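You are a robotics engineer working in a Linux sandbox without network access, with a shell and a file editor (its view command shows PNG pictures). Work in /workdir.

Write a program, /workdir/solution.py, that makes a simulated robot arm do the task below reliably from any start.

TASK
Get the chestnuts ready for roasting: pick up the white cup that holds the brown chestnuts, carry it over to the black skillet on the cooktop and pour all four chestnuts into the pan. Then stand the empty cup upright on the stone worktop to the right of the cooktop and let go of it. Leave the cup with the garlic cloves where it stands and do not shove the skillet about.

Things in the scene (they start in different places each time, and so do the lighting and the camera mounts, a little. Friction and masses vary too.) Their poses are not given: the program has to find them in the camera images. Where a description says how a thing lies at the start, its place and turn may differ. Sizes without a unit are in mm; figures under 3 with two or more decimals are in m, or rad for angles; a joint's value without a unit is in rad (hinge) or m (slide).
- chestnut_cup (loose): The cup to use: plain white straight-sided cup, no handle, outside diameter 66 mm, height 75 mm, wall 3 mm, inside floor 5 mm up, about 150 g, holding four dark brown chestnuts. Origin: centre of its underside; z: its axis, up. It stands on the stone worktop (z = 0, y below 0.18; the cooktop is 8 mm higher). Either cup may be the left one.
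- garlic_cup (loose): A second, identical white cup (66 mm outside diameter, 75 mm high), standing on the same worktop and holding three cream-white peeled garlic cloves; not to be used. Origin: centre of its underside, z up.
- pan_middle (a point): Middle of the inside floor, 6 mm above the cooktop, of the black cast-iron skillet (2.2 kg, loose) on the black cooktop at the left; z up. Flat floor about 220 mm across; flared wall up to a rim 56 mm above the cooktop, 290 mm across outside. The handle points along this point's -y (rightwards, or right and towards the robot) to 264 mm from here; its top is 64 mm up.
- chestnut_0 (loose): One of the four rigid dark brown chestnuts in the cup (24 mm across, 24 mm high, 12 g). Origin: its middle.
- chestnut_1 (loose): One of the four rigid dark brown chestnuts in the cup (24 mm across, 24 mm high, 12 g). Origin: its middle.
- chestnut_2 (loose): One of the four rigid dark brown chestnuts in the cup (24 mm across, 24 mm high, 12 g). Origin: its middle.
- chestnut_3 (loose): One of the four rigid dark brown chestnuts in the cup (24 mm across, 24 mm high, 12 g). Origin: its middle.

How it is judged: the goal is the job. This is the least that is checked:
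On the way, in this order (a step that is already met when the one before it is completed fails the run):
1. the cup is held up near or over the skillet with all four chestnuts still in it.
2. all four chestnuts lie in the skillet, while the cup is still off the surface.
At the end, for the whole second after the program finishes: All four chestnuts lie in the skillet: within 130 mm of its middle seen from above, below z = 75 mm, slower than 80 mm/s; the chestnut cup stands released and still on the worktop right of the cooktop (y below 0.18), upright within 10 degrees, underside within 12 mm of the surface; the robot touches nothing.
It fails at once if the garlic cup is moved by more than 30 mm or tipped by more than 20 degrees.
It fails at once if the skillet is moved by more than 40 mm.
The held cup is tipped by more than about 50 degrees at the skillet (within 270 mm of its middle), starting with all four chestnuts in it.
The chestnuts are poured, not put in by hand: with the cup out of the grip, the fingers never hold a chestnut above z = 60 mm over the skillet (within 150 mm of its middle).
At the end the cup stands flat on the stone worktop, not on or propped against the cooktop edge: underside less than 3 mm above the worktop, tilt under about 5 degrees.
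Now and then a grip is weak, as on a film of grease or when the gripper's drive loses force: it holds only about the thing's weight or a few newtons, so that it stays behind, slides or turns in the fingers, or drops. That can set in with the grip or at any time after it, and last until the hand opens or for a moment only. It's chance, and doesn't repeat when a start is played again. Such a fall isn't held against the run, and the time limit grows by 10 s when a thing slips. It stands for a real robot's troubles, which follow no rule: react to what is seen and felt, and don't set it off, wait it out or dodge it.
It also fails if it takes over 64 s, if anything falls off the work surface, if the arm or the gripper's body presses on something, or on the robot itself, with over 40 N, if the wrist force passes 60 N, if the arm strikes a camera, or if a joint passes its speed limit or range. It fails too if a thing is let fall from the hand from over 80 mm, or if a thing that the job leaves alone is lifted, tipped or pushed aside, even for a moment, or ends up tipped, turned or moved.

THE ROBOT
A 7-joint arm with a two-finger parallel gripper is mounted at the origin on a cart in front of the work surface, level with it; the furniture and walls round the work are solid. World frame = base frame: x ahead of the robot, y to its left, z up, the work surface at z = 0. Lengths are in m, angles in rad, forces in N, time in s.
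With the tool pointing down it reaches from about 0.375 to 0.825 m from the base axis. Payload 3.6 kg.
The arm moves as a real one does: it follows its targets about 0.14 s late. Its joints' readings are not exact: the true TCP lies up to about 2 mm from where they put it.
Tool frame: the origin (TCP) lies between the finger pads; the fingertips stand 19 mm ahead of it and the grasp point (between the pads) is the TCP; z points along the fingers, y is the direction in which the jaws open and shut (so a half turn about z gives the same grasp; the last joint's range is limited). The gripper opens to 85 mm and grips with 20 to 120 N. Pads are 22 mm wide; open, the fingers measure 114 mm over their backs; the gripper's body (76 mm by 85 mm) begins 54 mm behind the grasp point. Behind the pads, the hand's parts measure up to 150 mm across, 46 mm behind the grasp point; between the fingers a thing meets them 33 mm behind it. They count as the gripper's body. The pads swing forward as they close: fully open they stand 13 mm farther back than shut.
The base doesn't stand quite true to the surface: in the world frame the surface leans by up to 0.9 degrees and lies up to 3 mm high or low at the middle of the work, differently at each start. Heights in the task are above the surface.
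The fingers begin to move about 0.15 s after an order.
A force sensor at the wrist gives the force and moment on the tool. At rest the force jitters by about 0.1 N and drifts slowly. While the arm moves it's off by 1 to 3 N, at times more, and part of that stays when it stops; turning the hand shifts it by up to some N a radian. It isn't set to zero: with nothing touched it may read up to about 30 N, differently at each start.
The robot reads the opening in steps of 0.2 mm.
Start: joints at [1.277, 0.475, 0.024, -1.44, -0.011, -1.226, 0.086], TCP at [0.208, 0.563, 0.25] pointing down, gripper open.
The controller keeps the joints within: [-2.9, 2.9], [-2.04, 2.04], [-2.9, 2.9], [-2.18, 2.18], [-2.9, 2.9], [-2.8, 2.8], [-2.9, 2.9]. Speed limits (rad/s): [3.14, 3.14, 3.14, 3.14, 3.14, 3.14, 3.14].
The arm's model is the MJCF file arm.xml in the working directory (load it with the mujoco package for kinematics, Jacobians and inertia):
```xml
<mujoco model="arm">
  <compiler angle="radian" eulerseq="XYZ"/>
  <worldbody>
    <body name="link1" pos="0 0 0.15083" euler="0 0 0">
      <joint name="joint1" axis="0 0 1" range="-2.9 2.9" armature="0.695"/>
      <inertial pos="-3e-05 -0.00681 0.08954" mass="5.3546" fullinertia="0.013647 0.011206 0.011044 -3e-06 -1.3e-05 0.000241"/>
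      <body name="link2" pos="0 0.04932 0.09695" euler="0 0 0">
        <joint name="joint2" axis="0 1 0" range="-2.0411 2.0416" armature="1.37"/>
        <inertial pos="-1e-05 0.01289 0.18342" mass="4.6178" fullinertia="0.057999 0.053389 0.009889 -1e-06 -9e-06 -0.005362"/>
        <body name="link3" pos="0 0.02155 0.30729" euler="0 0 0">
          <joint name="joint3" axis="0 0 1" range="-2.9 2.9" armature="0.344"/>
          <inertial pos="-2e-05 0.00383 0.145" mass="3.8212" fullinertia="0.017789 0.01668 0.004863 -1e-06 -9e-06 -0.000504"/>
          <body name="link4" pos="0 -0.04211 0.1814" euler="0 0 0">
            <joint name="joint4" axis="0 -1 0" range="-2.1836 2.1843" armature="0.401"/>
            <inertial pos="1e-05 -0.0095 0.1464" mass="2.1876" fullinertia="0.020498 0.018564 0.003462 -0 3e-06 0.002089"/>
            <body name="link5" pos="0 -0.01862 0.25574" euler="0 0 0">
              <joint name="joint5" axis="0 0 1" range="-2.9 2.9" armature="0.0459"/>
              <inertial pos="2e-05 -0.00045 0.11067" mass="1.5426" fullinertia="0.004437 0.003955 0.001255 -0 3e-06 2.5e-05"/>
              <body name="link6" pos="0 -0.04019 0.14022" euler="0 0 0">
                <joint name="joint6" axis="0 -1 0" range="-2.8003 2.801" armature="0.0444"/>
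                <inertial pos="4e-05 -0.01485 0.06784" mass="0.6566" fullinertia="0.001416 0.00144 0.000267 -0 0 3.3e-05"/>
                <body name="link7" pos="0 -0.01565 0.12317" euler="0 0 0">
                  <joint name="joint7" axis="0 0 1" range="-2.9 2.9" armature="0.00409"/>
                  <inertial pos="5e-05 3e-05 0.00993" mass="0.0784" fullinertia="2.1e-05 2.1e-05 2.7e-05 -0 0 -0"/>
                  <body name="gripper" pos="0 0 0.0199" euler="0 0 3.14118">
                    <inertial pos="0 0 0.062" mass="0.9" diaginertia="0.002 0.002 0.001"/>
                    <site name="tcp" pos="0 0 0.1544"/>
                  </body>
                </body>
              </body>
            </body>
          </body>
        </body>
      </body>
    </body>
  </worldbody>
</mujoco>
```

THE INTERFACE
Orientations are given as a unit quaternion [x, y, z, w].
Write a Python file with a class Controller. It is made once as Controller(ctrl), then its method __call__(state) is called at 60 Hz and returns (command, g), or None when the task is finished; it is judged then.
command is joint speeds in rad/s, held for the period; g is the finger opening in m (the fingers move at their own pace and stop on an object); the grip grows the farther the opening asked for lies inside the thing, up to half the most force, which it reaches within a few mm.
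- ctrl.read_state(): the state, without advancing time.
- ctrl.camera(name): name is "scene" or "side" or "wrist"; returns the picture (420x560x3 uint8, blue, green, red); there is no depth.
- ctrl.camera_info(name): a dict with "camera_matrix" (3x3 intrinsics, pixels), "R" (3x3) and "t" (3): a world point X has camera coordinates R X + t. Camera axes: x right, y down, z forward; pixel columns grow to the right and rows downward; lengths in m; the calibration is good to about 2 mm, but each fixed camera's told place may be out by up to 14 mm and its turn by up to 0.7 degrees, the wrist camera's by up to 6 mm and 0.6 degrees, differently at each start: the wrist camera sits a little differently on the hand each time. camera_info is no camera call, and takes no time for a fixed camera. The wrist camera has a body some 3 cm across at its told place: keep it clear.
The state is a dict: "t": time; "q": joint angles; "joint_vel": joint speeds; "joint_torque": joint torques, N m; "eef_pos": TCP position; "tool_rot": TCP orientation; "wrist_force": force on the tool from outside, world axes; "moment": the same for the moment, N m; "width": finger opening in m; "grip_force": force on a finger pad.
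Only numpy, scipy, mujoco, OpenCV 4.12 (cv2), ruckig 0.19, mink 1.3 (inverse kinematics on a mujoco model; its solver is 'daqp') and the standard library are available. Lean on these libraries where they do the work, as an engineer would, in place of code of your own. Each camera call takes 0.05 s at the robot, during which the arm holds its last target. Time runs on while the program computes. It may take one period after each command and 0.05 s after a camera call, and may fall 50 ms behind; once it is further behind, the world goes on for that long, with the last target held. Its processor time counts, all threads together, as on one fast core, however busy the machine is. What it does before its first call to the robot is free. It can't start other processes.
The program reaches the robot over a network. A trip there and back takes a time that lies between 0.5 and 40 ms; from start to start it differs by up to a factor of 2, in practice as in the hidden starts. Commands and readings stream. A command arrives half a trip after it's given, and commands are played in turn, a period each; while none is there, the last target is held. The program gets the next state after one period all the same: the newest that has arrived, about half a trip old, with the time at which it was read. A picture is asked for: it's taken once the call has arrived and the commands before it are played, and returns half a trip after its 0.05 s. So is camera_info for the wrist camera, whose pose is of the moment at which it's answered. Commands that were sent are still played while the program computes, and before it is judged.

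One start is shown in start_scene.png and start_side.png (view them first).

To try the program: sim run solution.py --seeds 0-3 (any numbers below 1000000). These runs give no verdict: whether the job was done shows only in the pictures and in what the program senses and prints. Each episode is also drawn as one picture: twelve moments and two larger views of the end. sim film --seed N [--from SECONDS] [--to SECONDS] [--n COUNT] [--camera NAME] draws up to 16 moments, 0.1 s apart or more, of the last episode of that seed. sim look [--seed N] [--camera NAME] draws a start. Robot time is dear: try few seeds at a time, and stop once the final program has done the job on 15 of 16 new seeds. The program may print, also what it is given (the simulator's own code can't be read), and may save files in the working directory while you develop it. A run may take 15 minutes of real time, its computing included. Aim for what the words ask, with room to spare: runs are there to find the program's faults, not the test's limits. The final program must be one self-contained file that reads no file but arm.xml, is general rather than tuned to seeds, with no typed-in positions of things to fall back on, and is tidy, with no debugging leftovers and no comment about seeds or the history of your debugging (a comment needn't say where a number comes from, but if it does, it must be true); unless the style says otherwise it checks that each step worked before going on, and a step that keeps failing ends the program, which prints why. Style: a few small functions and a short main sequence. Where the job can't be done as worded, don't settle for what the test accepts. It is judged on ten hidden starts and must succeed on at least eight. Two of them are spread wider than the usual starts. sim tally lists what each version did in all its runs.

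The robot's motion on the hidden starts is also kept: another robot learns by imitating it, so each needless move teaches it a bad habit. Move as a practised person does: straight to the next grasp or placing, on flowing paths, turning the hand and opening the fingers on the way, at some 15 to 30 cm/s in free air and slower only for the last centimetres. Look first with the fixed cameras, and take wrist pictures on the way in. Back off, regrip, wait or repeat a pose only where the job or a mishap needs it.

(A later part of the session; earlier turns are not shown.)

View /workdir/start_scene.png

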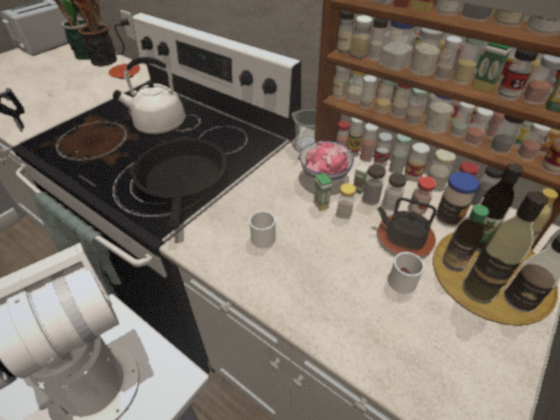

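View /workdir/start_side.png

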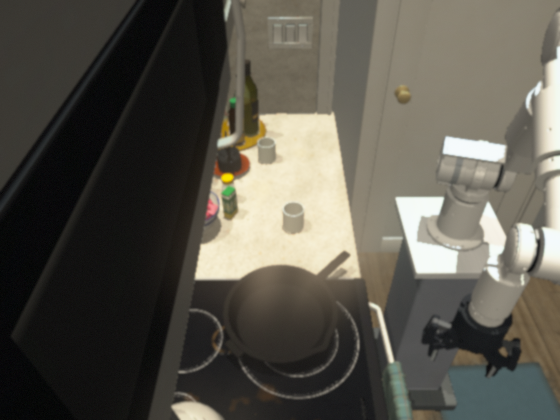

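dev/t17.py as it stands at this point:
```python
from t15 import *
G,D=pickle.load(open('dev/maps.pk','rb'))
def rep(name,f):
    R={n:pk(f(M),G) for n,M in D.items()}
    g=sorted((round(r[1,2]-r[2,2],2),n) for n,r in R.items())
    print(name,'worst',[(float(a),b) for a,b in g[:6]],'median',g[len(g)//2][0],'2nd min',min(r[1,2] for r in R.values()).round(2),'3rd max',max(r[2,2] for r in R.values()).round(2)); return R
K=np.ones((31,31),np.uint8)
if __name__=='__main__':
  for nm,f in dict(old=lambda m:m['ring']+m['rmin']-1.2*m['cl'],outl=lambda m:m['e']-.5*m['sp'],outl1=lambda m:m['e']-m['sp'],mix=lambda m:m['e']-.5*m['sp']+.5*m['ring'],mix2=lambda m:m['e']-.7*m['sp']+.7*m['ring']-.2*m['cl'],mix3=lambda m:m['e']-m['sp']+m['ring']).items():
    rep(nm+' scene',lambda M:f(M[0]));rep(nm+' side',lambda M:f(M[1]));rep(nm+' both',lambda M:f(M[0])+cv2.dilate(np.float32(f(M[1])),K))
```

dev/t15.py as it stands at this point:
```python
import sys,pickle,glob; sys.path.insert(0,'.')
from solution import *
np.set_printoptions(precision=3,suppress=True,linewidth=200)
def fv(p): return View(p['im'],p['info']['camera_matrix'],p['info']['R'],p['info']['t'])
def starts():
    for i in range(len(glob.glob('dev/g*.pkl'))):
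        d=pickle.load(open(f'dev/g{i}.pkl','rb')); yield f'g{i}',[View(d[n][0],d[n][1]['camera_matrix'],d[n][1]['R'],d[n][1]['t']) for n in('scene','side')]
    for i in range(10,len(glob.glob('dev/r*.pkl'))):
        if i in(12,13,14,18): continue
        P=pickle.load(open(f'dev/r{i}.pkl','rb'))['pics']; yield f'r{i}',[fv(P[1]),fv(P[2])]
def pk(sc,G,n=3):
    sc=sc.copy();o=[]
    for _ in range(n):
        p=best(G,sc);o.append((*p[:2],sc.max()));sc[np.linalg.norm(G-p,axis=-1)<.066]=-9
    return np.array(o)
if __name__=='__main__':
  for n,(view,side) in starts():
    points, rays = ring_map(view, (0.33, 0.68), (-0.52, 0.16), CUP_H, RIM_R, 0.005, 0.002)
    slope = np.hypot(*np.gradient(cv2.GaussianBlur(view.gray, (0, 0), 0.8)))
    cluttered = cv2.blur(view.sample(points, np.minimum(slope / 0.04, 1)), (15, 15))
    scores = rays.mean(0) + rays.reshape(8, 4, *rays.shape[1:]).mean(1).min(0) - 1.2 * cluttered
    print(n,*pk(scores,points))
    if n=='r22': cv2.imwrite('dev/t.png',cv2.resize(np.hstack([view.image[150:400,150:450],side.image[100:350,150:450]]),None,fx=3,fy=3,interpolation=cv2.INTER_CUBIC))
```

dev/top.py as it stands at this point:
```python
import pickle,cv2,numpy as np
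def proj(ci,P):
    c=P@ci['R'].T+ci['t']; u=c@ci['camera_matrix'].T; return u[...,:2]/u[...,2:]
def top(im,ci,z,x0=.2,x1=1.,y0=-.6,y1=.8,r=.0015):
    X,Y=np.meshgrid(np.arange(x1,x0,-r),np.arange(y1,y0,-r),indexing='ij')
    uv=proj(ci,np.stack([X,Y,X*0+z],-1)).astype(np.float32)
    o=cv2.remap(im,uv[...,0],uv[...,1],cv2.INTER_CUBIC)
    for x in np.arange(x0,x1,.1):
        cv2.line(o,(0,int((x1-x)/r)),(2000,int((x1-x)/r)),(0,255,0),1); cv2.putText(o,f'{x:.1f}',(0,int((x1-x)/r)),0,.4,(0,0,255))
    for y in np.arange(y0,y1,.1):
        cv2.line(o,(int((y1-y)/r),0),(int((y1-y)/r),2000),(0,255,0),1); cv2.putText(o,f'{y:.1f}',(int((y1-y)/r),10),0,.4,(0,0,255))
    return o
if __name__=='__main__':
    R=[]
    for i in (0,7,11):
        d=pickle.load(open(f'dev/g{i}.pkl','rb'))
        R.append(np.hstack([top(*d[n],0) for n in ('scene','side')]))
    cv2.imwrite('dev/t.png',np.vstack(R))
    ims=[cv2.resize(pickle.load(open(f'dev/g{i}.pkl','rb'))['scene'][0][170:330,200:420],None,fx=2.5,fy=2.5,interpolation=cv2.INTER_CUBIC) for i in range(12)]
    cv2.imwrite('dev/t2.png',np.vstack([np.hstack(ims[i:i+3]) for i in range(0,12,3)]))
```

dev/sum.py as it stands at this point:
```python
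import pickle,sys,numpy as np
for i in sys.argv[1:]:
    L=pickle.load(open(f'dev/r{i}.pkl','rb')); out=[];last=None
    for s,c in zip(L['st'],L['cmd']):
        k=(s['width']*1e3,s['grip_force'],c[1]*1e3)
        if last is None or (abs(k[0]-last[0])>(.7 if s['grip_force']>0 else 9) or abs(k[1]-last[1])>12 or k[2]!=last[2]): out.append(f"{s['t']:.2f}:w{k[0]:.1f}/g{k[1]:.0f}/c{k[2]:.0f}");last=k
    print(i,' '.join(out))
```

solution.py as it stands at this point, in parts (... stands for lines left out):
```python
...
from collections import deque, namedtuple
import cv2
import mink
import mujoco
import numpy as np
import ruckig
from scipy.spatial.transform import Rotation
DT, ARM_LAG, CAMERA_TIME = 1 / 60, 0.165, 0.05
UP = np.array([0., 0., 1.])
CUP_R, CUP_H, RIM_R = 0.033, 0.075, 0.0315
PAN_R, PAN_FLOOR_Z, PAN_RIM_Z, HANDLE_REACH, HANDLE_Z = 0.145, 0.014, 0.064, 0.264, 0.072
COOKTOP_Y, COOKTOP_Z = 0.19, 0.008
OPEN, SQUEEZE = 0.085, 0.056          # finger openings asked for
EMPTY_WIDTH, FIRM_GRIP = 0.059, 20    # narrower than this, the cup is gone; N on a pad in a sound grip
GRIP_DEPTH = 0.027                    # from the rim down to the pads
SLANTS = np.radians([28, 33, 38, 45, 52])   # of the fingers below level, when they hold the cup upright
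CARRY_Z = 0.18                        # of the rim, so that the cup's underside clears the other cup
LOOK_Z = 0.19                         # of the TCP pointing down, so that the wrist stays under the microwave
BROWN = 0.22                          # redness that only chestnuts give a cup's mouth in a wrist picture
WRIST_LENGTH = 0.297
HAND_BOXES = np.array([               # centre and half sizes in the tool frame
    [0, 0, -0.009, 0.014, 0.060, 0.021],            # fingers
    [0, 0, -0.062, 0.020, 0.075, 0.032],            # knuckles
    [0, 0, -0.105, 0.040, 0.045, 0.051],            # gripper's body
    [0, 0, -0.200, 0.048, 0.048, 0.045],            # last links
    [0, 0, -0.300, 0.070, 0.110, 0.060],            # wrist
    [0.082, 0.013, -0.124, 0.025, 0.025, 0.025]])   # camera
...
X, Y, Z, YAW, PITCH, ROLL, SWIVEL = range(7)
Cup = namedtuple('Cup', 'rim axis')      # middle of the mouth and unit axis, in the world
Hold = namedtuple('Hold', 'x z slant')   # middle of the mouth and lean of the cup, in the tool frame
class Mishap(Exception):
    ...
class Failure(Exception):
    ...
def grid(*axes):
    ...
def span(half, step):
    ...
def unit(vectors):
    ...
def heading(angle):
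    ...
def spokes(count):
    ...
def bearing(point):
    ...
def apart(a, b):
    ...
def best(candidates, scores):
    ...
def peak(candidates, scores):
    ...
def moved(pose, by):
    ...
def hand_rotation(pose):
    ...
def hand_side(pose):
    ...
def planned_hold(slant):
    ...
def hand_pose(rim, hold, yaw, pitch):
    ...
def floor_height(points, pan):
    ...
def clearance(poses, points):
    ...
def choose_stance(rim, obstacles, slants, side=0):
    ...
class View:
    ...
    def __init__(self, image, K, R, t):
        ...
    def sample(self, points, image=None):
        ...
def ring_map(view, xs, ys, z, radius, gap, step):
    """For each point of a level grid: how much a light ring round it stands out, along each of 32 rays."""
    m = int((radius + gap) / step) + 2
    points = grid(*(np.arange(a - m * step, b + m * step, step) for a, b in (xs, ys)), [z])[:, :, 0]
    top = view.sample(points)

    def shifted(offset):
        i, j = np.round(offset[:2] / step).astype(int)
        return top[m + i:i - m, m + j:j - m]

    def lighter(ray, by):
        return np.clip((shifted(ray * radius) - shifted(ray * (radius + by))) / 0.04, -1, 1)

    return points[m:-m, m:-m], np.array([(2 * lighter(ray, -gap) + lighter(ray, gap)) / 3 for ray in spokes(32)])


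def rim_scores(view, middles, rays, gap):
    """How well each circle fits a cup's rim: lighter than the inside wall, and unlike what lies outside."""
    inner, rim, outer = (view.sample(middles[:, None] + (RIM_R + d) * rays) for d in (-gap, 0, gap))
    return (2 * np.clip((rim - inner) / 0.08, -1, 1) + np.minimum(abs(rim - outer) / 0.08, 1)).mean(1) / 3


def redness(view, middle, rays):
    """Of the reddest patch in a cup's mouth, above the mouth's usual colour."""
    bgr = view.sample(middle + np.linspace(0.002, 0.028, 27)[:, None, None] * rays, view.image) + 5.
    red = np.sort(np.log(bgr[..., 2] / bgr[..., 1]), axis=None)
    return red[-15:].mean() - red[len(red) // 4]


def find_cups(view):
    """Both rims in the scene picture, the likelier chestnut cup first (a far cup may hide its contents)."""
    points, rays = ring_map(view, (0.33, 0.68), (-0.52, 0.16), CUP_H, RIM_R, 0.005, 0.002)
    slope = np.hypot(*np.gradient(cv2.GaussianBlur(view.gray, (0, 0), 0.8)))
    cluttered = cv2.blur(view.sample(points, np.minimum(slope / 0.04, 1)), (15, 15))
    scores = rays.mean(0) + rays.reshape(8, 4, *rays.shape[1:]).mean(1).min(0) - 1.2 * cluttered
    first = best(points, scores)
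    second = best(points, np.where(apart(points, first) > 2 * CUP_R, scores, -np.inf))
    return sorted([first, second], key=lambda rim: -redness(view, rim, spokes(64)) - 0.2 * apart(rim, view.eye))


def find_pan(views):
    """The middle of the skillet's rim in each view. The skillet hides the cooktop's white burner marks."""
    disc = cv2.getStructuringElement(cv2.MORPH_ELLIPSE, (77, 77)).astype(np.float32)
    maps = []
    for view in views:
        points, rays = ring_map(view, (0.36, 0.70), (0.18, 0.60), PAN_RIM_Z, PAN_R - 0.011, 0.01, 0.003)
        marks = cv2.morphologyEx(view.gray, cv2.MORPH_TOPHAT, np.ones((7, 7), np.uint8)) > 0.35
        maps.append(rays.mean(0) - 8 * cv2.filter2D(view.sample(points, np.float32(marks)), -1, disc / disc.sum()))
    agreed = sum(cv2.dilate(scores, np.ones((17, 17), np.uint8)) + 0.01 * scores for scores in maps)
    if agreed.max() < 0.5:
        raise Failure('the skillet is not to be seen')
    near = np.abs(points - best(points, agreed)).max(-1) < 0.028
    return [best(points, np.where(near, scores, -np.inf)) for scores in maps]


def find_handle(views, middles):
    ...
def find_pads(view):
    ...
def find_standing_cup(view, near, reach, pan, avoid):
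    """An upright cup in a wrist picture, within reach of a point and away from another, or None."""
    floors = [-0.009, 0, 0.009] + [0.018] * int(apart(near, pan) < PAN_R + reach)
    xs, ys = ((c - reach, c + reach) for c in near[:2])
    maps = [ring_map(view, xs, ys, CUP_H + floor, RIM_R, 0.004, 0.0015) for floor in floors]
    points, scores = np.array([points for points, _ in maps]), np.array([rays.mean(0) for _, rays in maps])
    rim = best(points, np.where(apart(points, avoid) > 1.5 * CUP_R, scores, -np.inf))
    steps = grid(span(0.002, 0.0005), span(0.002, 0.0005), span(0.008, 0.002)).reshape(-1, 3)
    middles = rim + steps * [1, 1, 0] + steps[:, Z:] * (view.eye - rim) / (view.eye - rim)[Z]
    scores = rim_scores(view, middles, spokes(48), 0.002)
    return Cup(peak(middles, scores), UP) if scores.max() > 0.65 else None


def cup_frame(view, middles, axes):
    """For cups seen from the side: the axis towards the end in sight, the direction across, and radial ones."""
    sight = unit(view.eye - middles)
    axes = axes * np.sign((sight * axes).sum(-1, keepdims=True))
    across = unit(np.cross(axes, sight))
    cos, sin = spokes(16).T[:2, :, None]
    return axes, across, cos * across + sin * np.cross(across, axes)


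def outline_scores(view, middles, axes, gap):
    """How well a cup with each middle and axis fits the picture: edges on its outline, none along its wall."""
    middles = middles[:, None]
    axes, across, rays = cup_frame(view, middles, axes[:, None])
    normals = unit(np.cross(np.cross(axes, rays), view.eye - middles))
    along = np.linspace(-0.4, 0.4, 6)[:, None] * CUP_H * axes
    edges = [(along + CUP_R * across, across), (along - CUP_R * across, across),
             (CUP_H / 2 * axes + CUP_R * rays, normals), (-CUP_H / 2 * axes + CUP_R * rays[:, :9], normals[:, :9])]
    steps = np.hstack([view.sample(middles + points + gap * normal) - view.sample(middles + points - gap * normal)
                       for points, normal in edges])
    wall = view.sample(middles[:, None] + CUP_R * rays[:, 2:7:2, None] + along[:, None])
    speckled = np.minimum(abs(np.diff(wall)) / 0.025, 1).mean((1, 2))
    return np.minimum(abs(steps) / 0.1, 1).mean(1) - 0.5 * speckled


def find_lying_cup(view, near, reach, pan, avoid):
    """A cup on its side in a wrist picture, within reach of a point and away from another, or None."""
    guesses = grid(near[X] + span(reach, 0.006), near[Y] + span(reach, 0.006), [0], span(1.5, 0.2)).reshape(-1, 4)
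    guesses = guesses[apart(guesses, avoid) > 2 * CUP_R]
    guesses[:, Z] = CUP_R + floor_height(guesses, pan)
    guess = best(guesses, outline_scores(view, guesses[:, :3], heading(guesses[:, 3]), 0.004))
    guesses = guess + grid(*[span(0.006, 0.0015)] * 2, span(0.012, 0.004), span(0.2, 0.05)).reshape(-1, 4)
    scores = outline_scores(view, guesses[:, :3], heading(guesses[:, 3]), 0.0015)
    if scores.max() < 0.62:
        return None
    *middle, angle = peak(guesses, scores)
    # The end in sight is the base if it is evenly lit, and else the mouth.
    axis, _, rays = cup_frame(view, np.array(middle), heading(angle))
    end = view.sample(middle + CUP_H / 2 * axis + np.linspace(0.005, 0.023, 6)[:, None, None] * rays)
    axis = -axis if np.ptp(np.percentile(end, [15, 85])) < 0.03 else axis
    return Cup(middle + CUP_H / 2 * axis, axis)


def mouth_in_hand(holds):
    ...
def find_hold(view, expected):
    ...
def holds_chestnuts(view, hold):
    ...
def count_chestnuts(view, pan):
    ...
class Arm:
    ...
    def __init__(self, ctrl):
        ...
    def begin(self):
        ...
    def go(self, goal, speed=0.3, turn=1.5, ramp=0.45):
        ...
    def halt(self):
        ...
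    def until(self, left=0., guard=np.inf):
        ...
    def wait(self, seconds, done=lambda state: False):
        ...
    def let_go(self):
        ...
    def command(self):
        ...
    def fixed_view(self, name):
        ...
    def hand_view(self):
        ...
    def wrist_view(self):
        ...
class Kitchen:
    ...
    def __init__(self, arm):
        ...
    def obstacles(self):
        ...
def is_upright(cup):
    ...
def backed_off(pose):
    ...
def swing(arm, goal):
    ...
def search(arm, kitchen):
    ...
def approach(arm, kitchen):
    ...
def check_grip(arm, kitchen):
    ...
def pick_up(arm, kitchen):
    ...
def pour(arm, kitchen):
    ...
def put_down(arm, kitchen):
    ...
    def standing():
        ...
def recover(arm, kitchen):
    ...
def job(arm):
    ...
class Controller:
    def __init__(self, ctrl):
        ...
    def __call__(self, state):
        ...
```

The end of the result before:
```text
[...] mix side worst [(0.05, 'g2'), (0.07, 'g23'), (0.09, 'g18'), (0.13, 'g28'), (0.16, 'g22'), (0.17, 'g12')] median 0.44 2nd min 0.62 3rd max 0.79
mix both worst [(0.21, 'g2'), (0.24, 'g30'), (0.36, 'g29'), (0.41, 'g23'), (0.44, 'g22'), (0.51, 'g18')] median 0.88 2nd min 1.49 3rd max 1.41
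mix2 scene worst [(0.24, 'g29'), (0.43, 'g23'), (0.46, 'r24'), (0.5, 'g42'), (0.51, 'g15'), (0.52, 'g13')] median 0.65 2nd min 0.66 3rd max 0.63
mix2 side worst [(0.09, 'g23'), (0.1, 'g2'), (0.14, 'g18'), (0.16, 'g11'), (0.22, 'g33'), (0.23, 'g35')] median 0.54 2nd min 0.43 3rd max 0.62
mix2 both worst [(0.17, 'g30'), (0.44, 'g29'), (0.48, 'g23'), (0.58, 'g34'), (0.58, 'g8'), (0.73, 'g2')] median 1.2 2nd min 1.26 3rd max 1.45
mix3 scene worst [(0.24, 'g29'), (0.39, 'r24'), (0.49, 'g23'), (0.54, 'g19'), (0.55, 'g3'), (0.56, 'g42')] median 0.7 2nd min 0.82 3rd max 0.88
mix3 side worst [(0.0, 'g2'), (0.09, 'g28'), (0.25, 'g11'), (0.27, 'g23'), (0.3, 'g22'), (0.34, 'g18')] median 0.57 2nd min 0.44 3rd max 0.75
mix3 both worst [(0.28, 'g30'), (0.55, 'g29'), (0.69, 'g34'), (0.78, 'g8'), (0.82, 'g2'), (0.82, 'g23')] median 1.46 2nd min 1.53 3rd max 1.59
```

```bash
cd /workdir; cat > dev/t18.py <<'E'
from t17 import *
for a in (1,1.3,1.6):
  for b in (.4,.6,.8): rep(f'{a} {b}',lambda M:M[0]['e']-a*M[0]['sp']+b*M[0]['ring'])
E
python dev/t18.py
python - <<'E'
exec(open('dev/ed.py').read())
between("    points, rays = ring_map(view, (0.33","    first = best",'''    points, rings = ring_map(view, (0.32, 0.68), (-0.52, 0.16), CUP_H, RIM_R, 0.005, 0.002)
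    points, rings = points[rings > 0.15], rings[rings > 0.15]
    scores = outline_scores(view, points - CUP_H / 2 * UP, UP + 0 * points, 0.004, plain=1.3) + 0.6 * rings
''')
rep("""np.array([(2 * lighter(ray, -gap) + lighter(ray, gap)) / 3 for ray in spokes(32)])""","sum(2 * lighter(ray, -gap) + lighter(ray, gap) for ray in spokes(32)) / 96")
rep("stands out, along each of 32 rays.","stands out, up to 1.")
rep("points, rays = ring_map(view, (0.36","points, rings = ring_map(view, (0.36")
rep("rays.mean(0) - 8","rings - 8")
rep("points, scores = np.array([points for points, _ in maps]), np.array([rays.mean(0) for _, rays in maps])","points, scores = map(np.array, zip(*maps))")
rep("def outline_scores(view, middles, axes, gap):","def outline_scores(view, middles, axes, gap, plain=0.5):")
rep("- 0.5 * speckled","- plain * speckled")
rep("+ along[:, None])","+ 0.8 * along[:, None])")
# move the outline helpers ahead of their first use
i=s.index("def cup_frame");j=s.index("def find_lying_cup");blk=s[i:j];s=s[:i]+s[j:]
rep("def redness(",blk+"def redness(")
save()
E
cat > dev/t19.py <<'E'
from t15 import *
import time
ims=[]
for n,V in starts():
    t=time.time();c=find_cups(V[0]);t=time.time()-t;m=find_pan(V);h=find_handle(V,m);v=V[0];im=v.image.copy()
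    def dr(P,col):
        u=P@(v.K@v.R).T+v.K@v.t
        for p in u[:,:2]/u[:,2:]: cv2.circle(im,tuple(p.round().astype(int)),1,col,-1)
    dr(c[0]+.045*spokes(12),(0,0,255));dr(c[1]+.045*spokes(12),(255,0,0));dr(m[0]+.145*spokes(20),(0,255,0));dr(m[0]+np.outer([.2,.264],h),(0,255,255))
    im=(255*(im[105:335,100:450]/255)**.7).astype(np.uint8);cv2.putText(im,n,(2,225),0,.6,(0,0,255),2);ims.append(im)
    print(n,c[0][:2],c[1][:2],[round(float(redness(v,r,spokes(64))),2) for r in c],m[0][:2],(m[1]-m[0])[:2],round(t,2))
while len(ims)%6: ims.append(ims[0]*0)
R=[np.hstack(ims[i:i+6]) for i in range(0,len(ims),6)]
cv2.imwrite('dev/t.png',np.vstack(R[:5]));cv2.imwrite('dev/t2.png',np.vstack(R[5:]))
E
python dev/t19.py
```

View /workdir/dev/t.png

View /workdir/dev/t2.png

```text
1 0.4 worst [(0.28, 'r24'), (0.29, 'g29'), (0.32, 'g15'), (0.35, 'g13'), (0.35, 'g34'), (0.35, 'g9')] median 0.47 2nd min 0.58 3rd max 0.6
1 0.6 worst [(0.27, 'g29'), (0.32, 'r24'), (0.38, 'g15'), (0.42, 'g23'), (0.43, 'g19'), (0.44, 'g13')] median 0.57 2nd min 0.65 3rd max 0.69
1 0.8 worst [(0.25, 'g29'), (0.35, 'r24'), (0.45, 'g23'), (0.48, 'g15'), (0.48, 'g19'), (0.51, 'g3')] median 0.65 2nd min 0.73 3rd max 0.79
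1.3 0.4 worst [(0.24, 'r24'), (0.3, 'g9'), (0.31, 'g15'), (0.32, 'g13'), (0.34, 'g3'), (0.34, 'g34')] median 0.47 2nd min 0.51 3rd max 0.53
1.3 0.6 worst [(0.28, 'r24'), (0.38, 'g15'), (0.38, 'g29'), (0.39, 'g13'), (0.41, 'g9'), (0.42, 'g3')] median 0.57 2nd min 0.59 3rd max 0.63
1.3 0.8 worst [(0.31, 'r24'), (0.36, 'g29'), (0.46, 'g15'), (0.47, 'g13'), (0.48, 'g23'), (0.48, 'g3')] median 0.66 2nd min 0.66 3rd max 0.72
1.6 0.4 worst [(0.2, 'r24'), (0.27, 'g9'), (0.29, 'g3'), (0.3, 'g15'), (0.31, 'g13'), (0.32, 'g32')] median 0.45 2nd min 0.45 3rd max 0.47
1.6 0.6 worst [(0.24, 'r24'), (0.36, 'g13'), (0.36, 'g3'), (0.37, 'g15'), (0.37, 'g23'), (0.38, 'g9')] median 0.56 2nd min 0.52 3rd max 0.56
1.6 0.8 worst [(0.27, 'r24'), (0.42, 'g13'), (0.42, 'g23'), (0.43, 'g3'), (0.45, 'g15'), (0.46, 'g29')] median 0.65 2nd min 0.6 3rd max 0.66
g0 [ 0.494 -0.076] [ 0.512 -0.24 ] [0.15, 0.03] [0.501 0.309] [-0.015 -0.012] 0.08
g1 [ 0.452 -0.194] [ 0.512 -0.012] [0.71, 0.01] [0.543 0.279] [-0.009  0.   ] 0.1
g2 [ 0.494 -0.218] [ 0.508 -0.104] [0.53, 0.01] [0.498 0.342] [0.015 0.   ] 0.09
g3 [ 0.554 -0.08 ] [ 0.476 -0.322] [0.1, 0.02] [0.492 0.306] [0.006 0.003] 0.09
g4 [ 0.442 -0.102] [ 0.516 -0.218] [0.31, 0.02] [0.501 0.342] [ 0.006 -0.006] 0.07
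g5 [0.436 0.   ] [ 0.542 -0.288] [0.32, 0.03] [0.525 0.294] [ 0.006 -0.006] 0.08
g6 [ 0.554 -0.236] [ 0.48  -0.048] [0.3, 0.02] [0.501 0.333] [-0.006 -0.015] 0.07
g7 [ 0.558 -0.266] [ 0.488 -0.104] [0.28, 0.02] [0.534 0.321] [ 0.    -0.006] 0.09
g8 [ 0.552 -0.114] [ 0.486 -0.314] [0.09, 0.02] [0.54 0.3 ] [-0.018 -0.012] 0.08
g9 [ 0.438 -0.352] [ 0.538 -0.032] [0.76, 0.02] [0.495 0.333] [0.003 0.006] 0.09
g10 [ 0.484 -0.062] [ 0.514 -0.26 ] [0.15, 0.02] [0.51  0.354] [-0.018 -0.012] 0.06
g11 [ 0.506 -0.014] [ 0.476 -0.338] [0.07, 0.03] [0.489 0.282] [0.039 0.018] 0.1
g12 [ 0.376 -0.38 ] [0.488 0.016] [0.7, 0.02] [0.51  0.339] [ 0.003 -0.03 ] 0.09
g13 [ 0.398 -0.338] [ 0.504 -0.002] [0.76, 0.02] [0.492 0.312] [ 0.012 -0.003] 0.1
g14 [ 0.562 -0.194] [0.482 0.008] [0.46, 0.02] [0.522 0.312] [-0.012 -0.003] 0.11
g15 [ 0.386 -0.376] [ 0.454 -0.088] [0.82, 0.02] [0.477 0.282] [0.    0.027] 0.09
g16 [ 0.48  -0.002] [ 0.436 -0.24 ] [0.13, 0.02] [0.54  0.294] [-0.006 -0.024] 0.08
g17 [ 0.604 -0.052] [ 0.51  -0.314] [0.08, 0.04] [0.519 0.279] [-0.012  0.006] 0.1
g18 [ 0.498 -0.19 ] [ 0.444 -0.078] [0.62, 0.05] [0.483 0.312] [-0.006 -0.015] 0.12
g19 [ 0.444 -0.09 ] [ 0.508 -0.298] [0.51, 0.03] [0.504 0.285] [0.009 0.03 ] 0.11
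g20 [ 0.448 -0.08 ] [ 0.46  -0.246] [0.45, 0.02] [0.51  0.276] [0.021 0.003] 0.11
g21 [ 0.568 -0.252] [ 0.492 -0.096] [0.21, 0.02] [0.528 0.33 ] [-0.006  0.012] 0.08
g22 [ 0.446 -0.156] [ 0.49  -0.312] [0.5, 0.03] [0.513 0.303] [ 0.    -0.012] 0.1
g23 [ 0.54  -0.392] [ 0.452 -0.046] [0.5, 0.03] [0.48  0.321] [ 0.015 -0.021] 0.09
g24 [0.608 0.036] [ 0.538 -0.326] [0.03, 0.02] [0.531 0.294] [-0.006  0.006] 0.08
g25 [ 0.484 -0.202] [ 0.542 -0.074] [0.63, 0.03] [0.483 0.303] [ 0.021 -0.024] 0.1
g26 [ 0.486 -0.32 ] [ 0.504 -0.052] [0.68, 0.02] [0.489 0.33 ] [-0.003 -0.018] 0.09
g27 [ 0.518 -0.02 ] [ 0.52  -0.286] [0.08, 0.02] [0.516 0.276] [0.009 0.009] 0.08
g28 [ 0.478 -0.196] [ 0.478 -0.316] [0.58, 0.02] [0.522 0.333] [ 0.006 -0.009] 0.09
g29 [ 0.552 -0.178] [ 0.438 -0.064] [0.13, 0.02] [0.477 0.303] [0.009 0.018] 0.08
g30 [ 0.48  -0.326] [ 0.456 -0.094] [0.68, 0.02] [0.513 0.33 ] [0.003 0.021] 0.1
g31 [ 0.432 -0.084] [ 0.484 -0.318] [0.3, 0.03] [0.504 0.282] [0.033 0.009] 0.09
g32 [ 0.524 -0.26 ] [ 0.528 -0.048] [0.61, 0.03] [0.486 0.285] [0.    0.015] 0.1
g33 [ 0.632 -0.002] [ 0.458 -0.284] [0.02, 0.02] [0.501 0.327] [0.003 0.009] 0.1
g34 [ 0.462 -0.338] [ 0.512 -0.062] [0.75, 0.02] [0.48  0.309] [ 0.006 -0.018] 0.09
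g35 [ 0.588 -0.096] [ 0.492 -0.318] [0.11, 0.05] [0.495 0.294] [-0.006 -0.021] 0.1
g36 [ 0.522 -0.348] [ 0.578 -0.038] [0.75, 0.02] [0.591 0.402] [-0.039 -0.024] 0.09
g37 [ 0.43  -0.318] [ 0.526 -0.07 ] [0.29, 0.03] [0.504 0.282] [0.003 0.003] 0.08
g38 [ 0.462 -0.312] [ 0.472 -0.002] [0.34, 0.02] [0.549 0.294] [-0.009 -0.024] 0.07
g39 [0.496 0.01 ] [ 0.394 -0.252] [0.06, 0.02] [0.477 0.279] [0.012 0.   ] 0.08
g40 [ 0.438 -0.096] [ 0.492 -0.218] [0.37, 0.02] [0.504 0.291] [0.009 0.003] 0.11
g41 [ 0.53  -0.094] [ 0.5   -0.342] [0.23, 0.03] [0.51  0.447] [-0.009 -0.003] 0.09
g42 [ 0.55  -0.066] [ 0.5  -0.24] [0.21, 0.02] [0.519 0.303] [-0.006 -0.006] 0.1
g43 [ 0.382 -0.208] [ 0.458 -0.098] [0.29, 0.02] [0.471 0.312] [ 0.009 -0.024] 0.1
r10 [ 0.528 -0.138] [ 0.556 -0.28 ] [0.33, 0.02] [0.534 0.315] [-0.009 -0.009] 0.1
r11 [ 0.594 -0.232] [ 0.47 -0.03] [0.43, 0.02] [0.531 0.276] [0.006 0.012] 0.07
r15 [ 0.574 -0.2  ] [ 0.506 -0.004] [0.17, 0.01] [0.495 0.339] [ 0.012 -0.015] 0.05
r16 [0.566 0.02 ] [ 0.534 -0.274] [0.02, 0.03] [0.525 0.297] [-0.003  0.009] 0.1
r17 [ 0.556 -0.268] [ 0.48  -0.026] [0.5, 0.02] [0.507 0.294] [ 0.003 -0.015] 0.08
r19 [ 0.546 -0.41 ] [ 0.46 -0.07] [0.61, 0.02] [0.501 0.321] [-0.018 -0.033] 0.08
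r20 [ 0.528 -0.23 ] [ 0.496 -0.06 ] [0.51, 0.02] [0.516 0.294] [ 0.033 -0.003] 0.09
r21 [ 0.43  -0.254] [ 0.48 -0.07] [0.33, 0.02] [0.525 0.306] [-0.012  0.009] 0.07
r22 [ 0.396 -0.292] [ 0.47 -0.14] [0.69, 0.03] [0.513 0.273] [0.006 0.   ] 0.08
r23 [ 0.526 -0.216] [ 0.532 -0.028] [0.19, 0.02] [0.48  0.276] [0.006 0.009] 0.08
r24 [ 0.604 -0.038] [ 0.548 -0.326] [0.1, 0.03] [0.528 0.339] [-0.027 -0.015] 0.07
```

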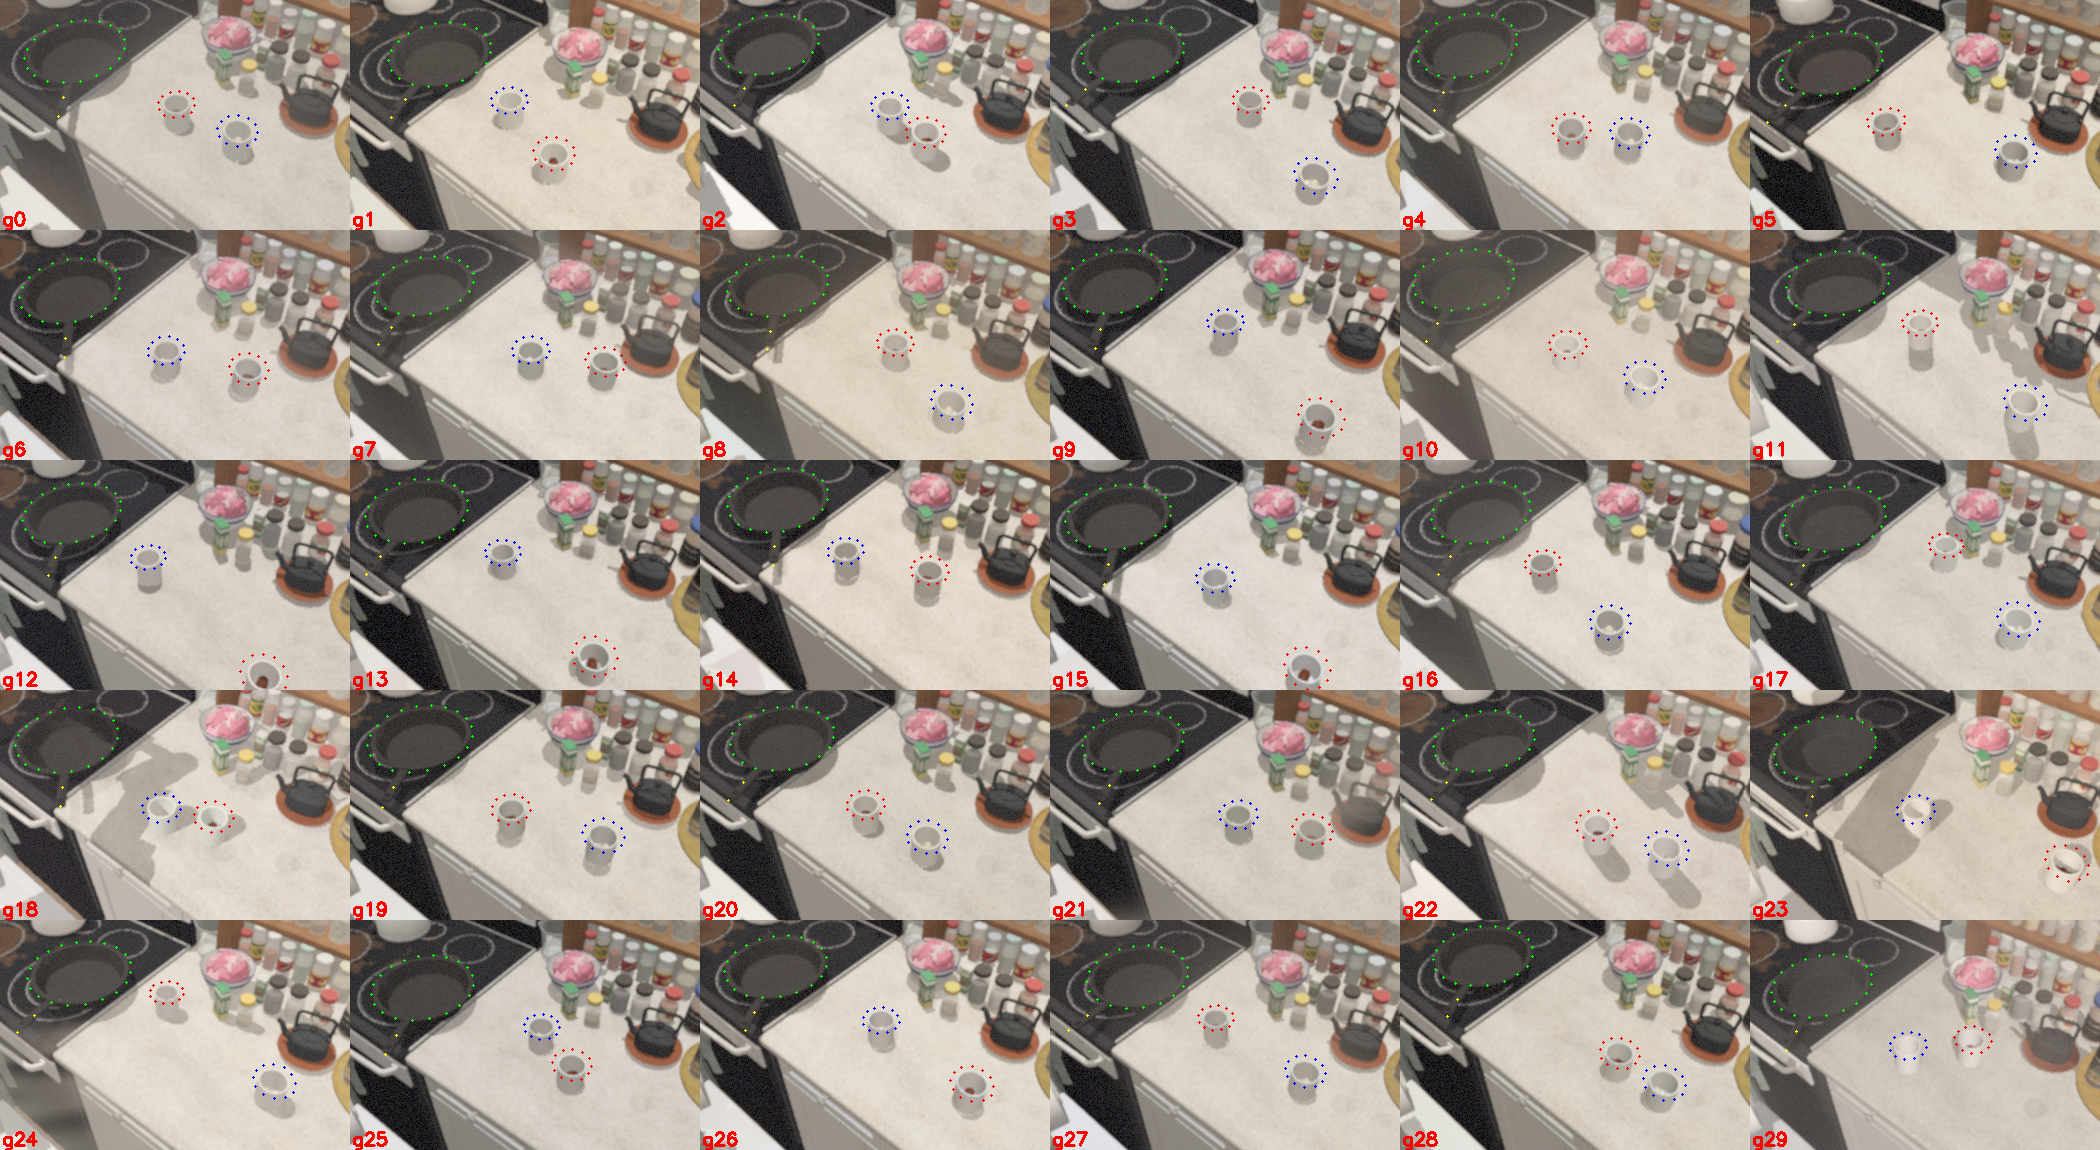

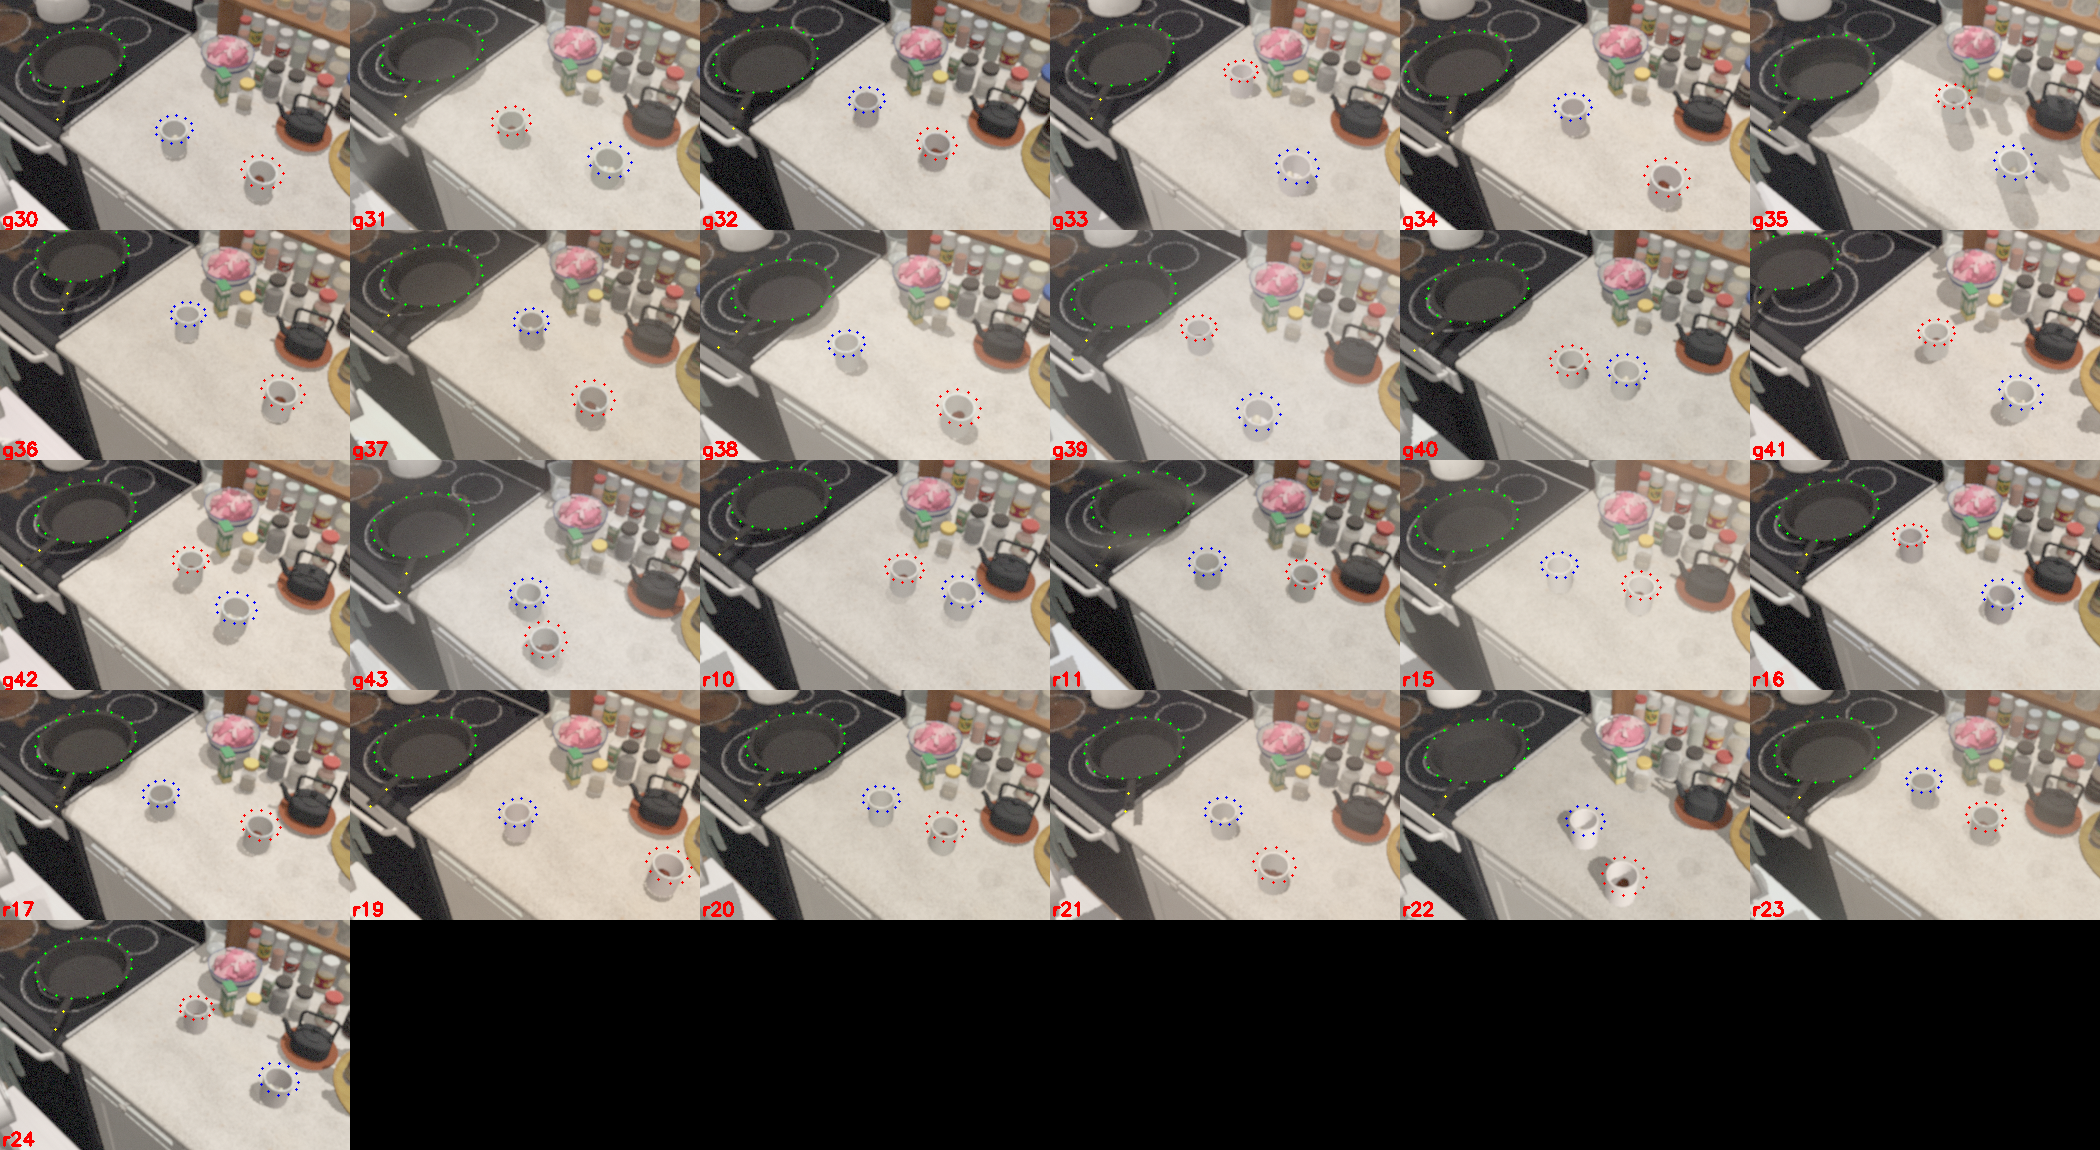

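```bash
cd /workdir; cat > dev/t20.py <<'E'
from t15 import *
import time
def hv(i,k):
    p=pickle.load(open(f'dev/r{i}.pkl','rb'))['pics'][k];m=p['mount']
    return View(p['im'],*((m['camera_matrix'],m['R'],m['t']) if isinstance(m,dict) else m))
def ring2(view,M,rays,gap):
    i,r,o=(view.sample(M[:,None]+(RIM_R+d)*rays) for d in(-gap,0,gap))
    return (2*np.minimum(abs(r-i)/.04,1)+np.minimum(abs(r-o)/.08,1)).mean(1)/3
def outl(view,H,gap):
    ax=np.c_[np.cos(H[:,2]),0*H[:,2],-np.sin(H[:,2])];return outline_scores(view,np.c_[H[:,0],0*H[:,0],H[:,1]]-CUP_H/2*ax,ax,gap)
E=np.array(planned_hold(SLANTS[0]));S=[1e3,1e3,57.3]
np.set_printoptions(precision=0)
for tag,L in dict(up=[(2,6),(4,9),(22,8),(21,6)],tipped=[(i,8) for i in range(2,10)],lying=[(18,10),(16,10)],turned=[(24,7),(24,8)],empty=[(22,9),(22,13),(20,6),(20,7),(11,7),(13,5)]).items():
  for i,k in L:
    V=hv(i,k);o=[]
    for f in (rim_scores,ring2):
        H=E+grid(span(.0075,.0015),span(.0075,.0015),span(.14,.14)).reshape(-1,3);h=best(H,f(V,*mouth_in_hand(H),.003))
        H=h+grid(span(.0028,.0007),span(.0028,.0007),span(.14,.035)).reshape(-1,3);sc=f(V,*mouth_in_hand(H),.002);o.append(f'{peak(H,sc)*S} {sc.max():.2f}')
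    t=time.time()
    G=grid(np.arange(-.004,.05,.003),span(.018,.003),np.arange(-.3,2.4,.1)).reshape(-1,3);d,e,a=G.T
    H=np.c_[d*np.cos(a)+e*np.sin(a),-d*np.sin(a)+e*np.cos(a)-.005,a]
    h=best(H,outl(V,H,.003));H=h+grid(span(.004,.001),span(.004,.001),span(.15,.03)).reshape(-1,3);sc=outl(V,H,.0012)
    print(tag,i,k,*o,'outline',peak(H,sc)*S,f'{sc.max():.2f} {time.time()-t:.2f}')
E
python dev/t20.py
```

```text
up 2 6 [ 23. -14.  27.] 0.96 [ 23. -16.  27.] 0.98 outline [14. -2. 50.] 0.55 0.16
up 4 9 [ 24. -16.  30.] 0.91 [ 25. -19.  30.] 0.99 outline [ 18. -18.  47.] 0.63 0.12
up 22 8 [ 24. -13.  29.] 0.99 [ 25. -14.  29.] 1.00 outline [ 23. -14.  34.] 0.56 0.09
up 21 6 [ 18. -16.  18.] 0.57 [ 16. -16.  15.] 0.96 outline [ 6. -1. 17.] 0.72 0.11
tipped 2 8 [ 23. -16.  28.] 0.67 [ 26. -20.  27.] 0.92 outline [ 23. -20.  51.] 0.55 0.13
tipped 3 8 [ 22. -13.  31.] 0.64 [ 23. -14.  37.] 0.89 outline [ 30. -34.  28.] 0.54 0.11
tipped 4 8 [ 23. -17.  28.] 0.57 [ 25. -19.  30.] 0.96 outline [ 19. -20.  47.] 0.53 0.11
tipped 5 8 [ 22. -14.  33.] 0.91 [ 23. -15.  31.] 0.97 outline [ 19. -28.  85.] 0.54 0.12
tipped 6 8 [ 22. -17.  28.] 0.77 [ 23. -17.  31.] 0.96 outline [ 22. -16.  31.] 0.69 0.11
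tipped 7 8 [ 24. -12.  30.] 0.85 [ 25. -14.  28.] 0.93 outline [ 23. -11.  31.] 0.62 0.12
tipped 8 8 [ 23. -15.  28.] 0.81 [ 24. -18.  28.] 0.96 outline [ 21. -12.  45.] 0.60 0.14
tipped 9 8 [ 19. -16.  31.] 0.65 [ 22. -17.  34.] 0.96 outline [  1. -17. -19.] 0.64 0.12
lying 18 10 [ 22. -12.  26.] 0.57 [ 26. -14.  27.] 0.97 outline [ 21. -13.  39.] 0.65 0.11
lying 16 10 [ 24. -10.  26.] 0.80 [ 28. -16.  23.] 0.92 outline [ -2. -10. -19.] 0.57 0.12
turned 24 7 [ 31. -24.  37.] 0.26 [ 27. -25.  38.] 0.62 outline [  3. -27. 124.] 0.83 0.12
turned 24 8 [ 26. -24.  25.] 0.32 [ 20. -22.  38.] 0.72 outline [  1. -23. 119.] 0.87 0.13
empty 22 9 [ 27. -22.  32.] 0.43 [ 15. -12.  22.] 0.81 outline [  5. -13.  69.] 0.50 0.10
empty 22 13 [ 28. -10.  26.] 0.26 [ 14. -20.  31.] 0.81 outline [  4. -22. -18.] 0.55 0.12
empty 20 6 [ 14. -22.  33.] 0.49 [ 16. -22.  24.] 0.74 outline [ 23. -30.  74.] 0.40 0.10
empty 20 7 [ 29. -11.  31.] 0.23 [ 15. -24.  15.] 0.75 outline [  0. -20. -18.] 0.65 0.12
empty 11 7 [ 15. -14.  26.] 0.27 [ 16. -24.  14.] 0.59 outline [ -2. -17. -19.] 0.47 0.11
empty 13 5 [ 20. -16.  24.] 0.38 [ 16. -18.  28.] 0.88 outline [  4. -13. -19.] 0.60 0.13
```

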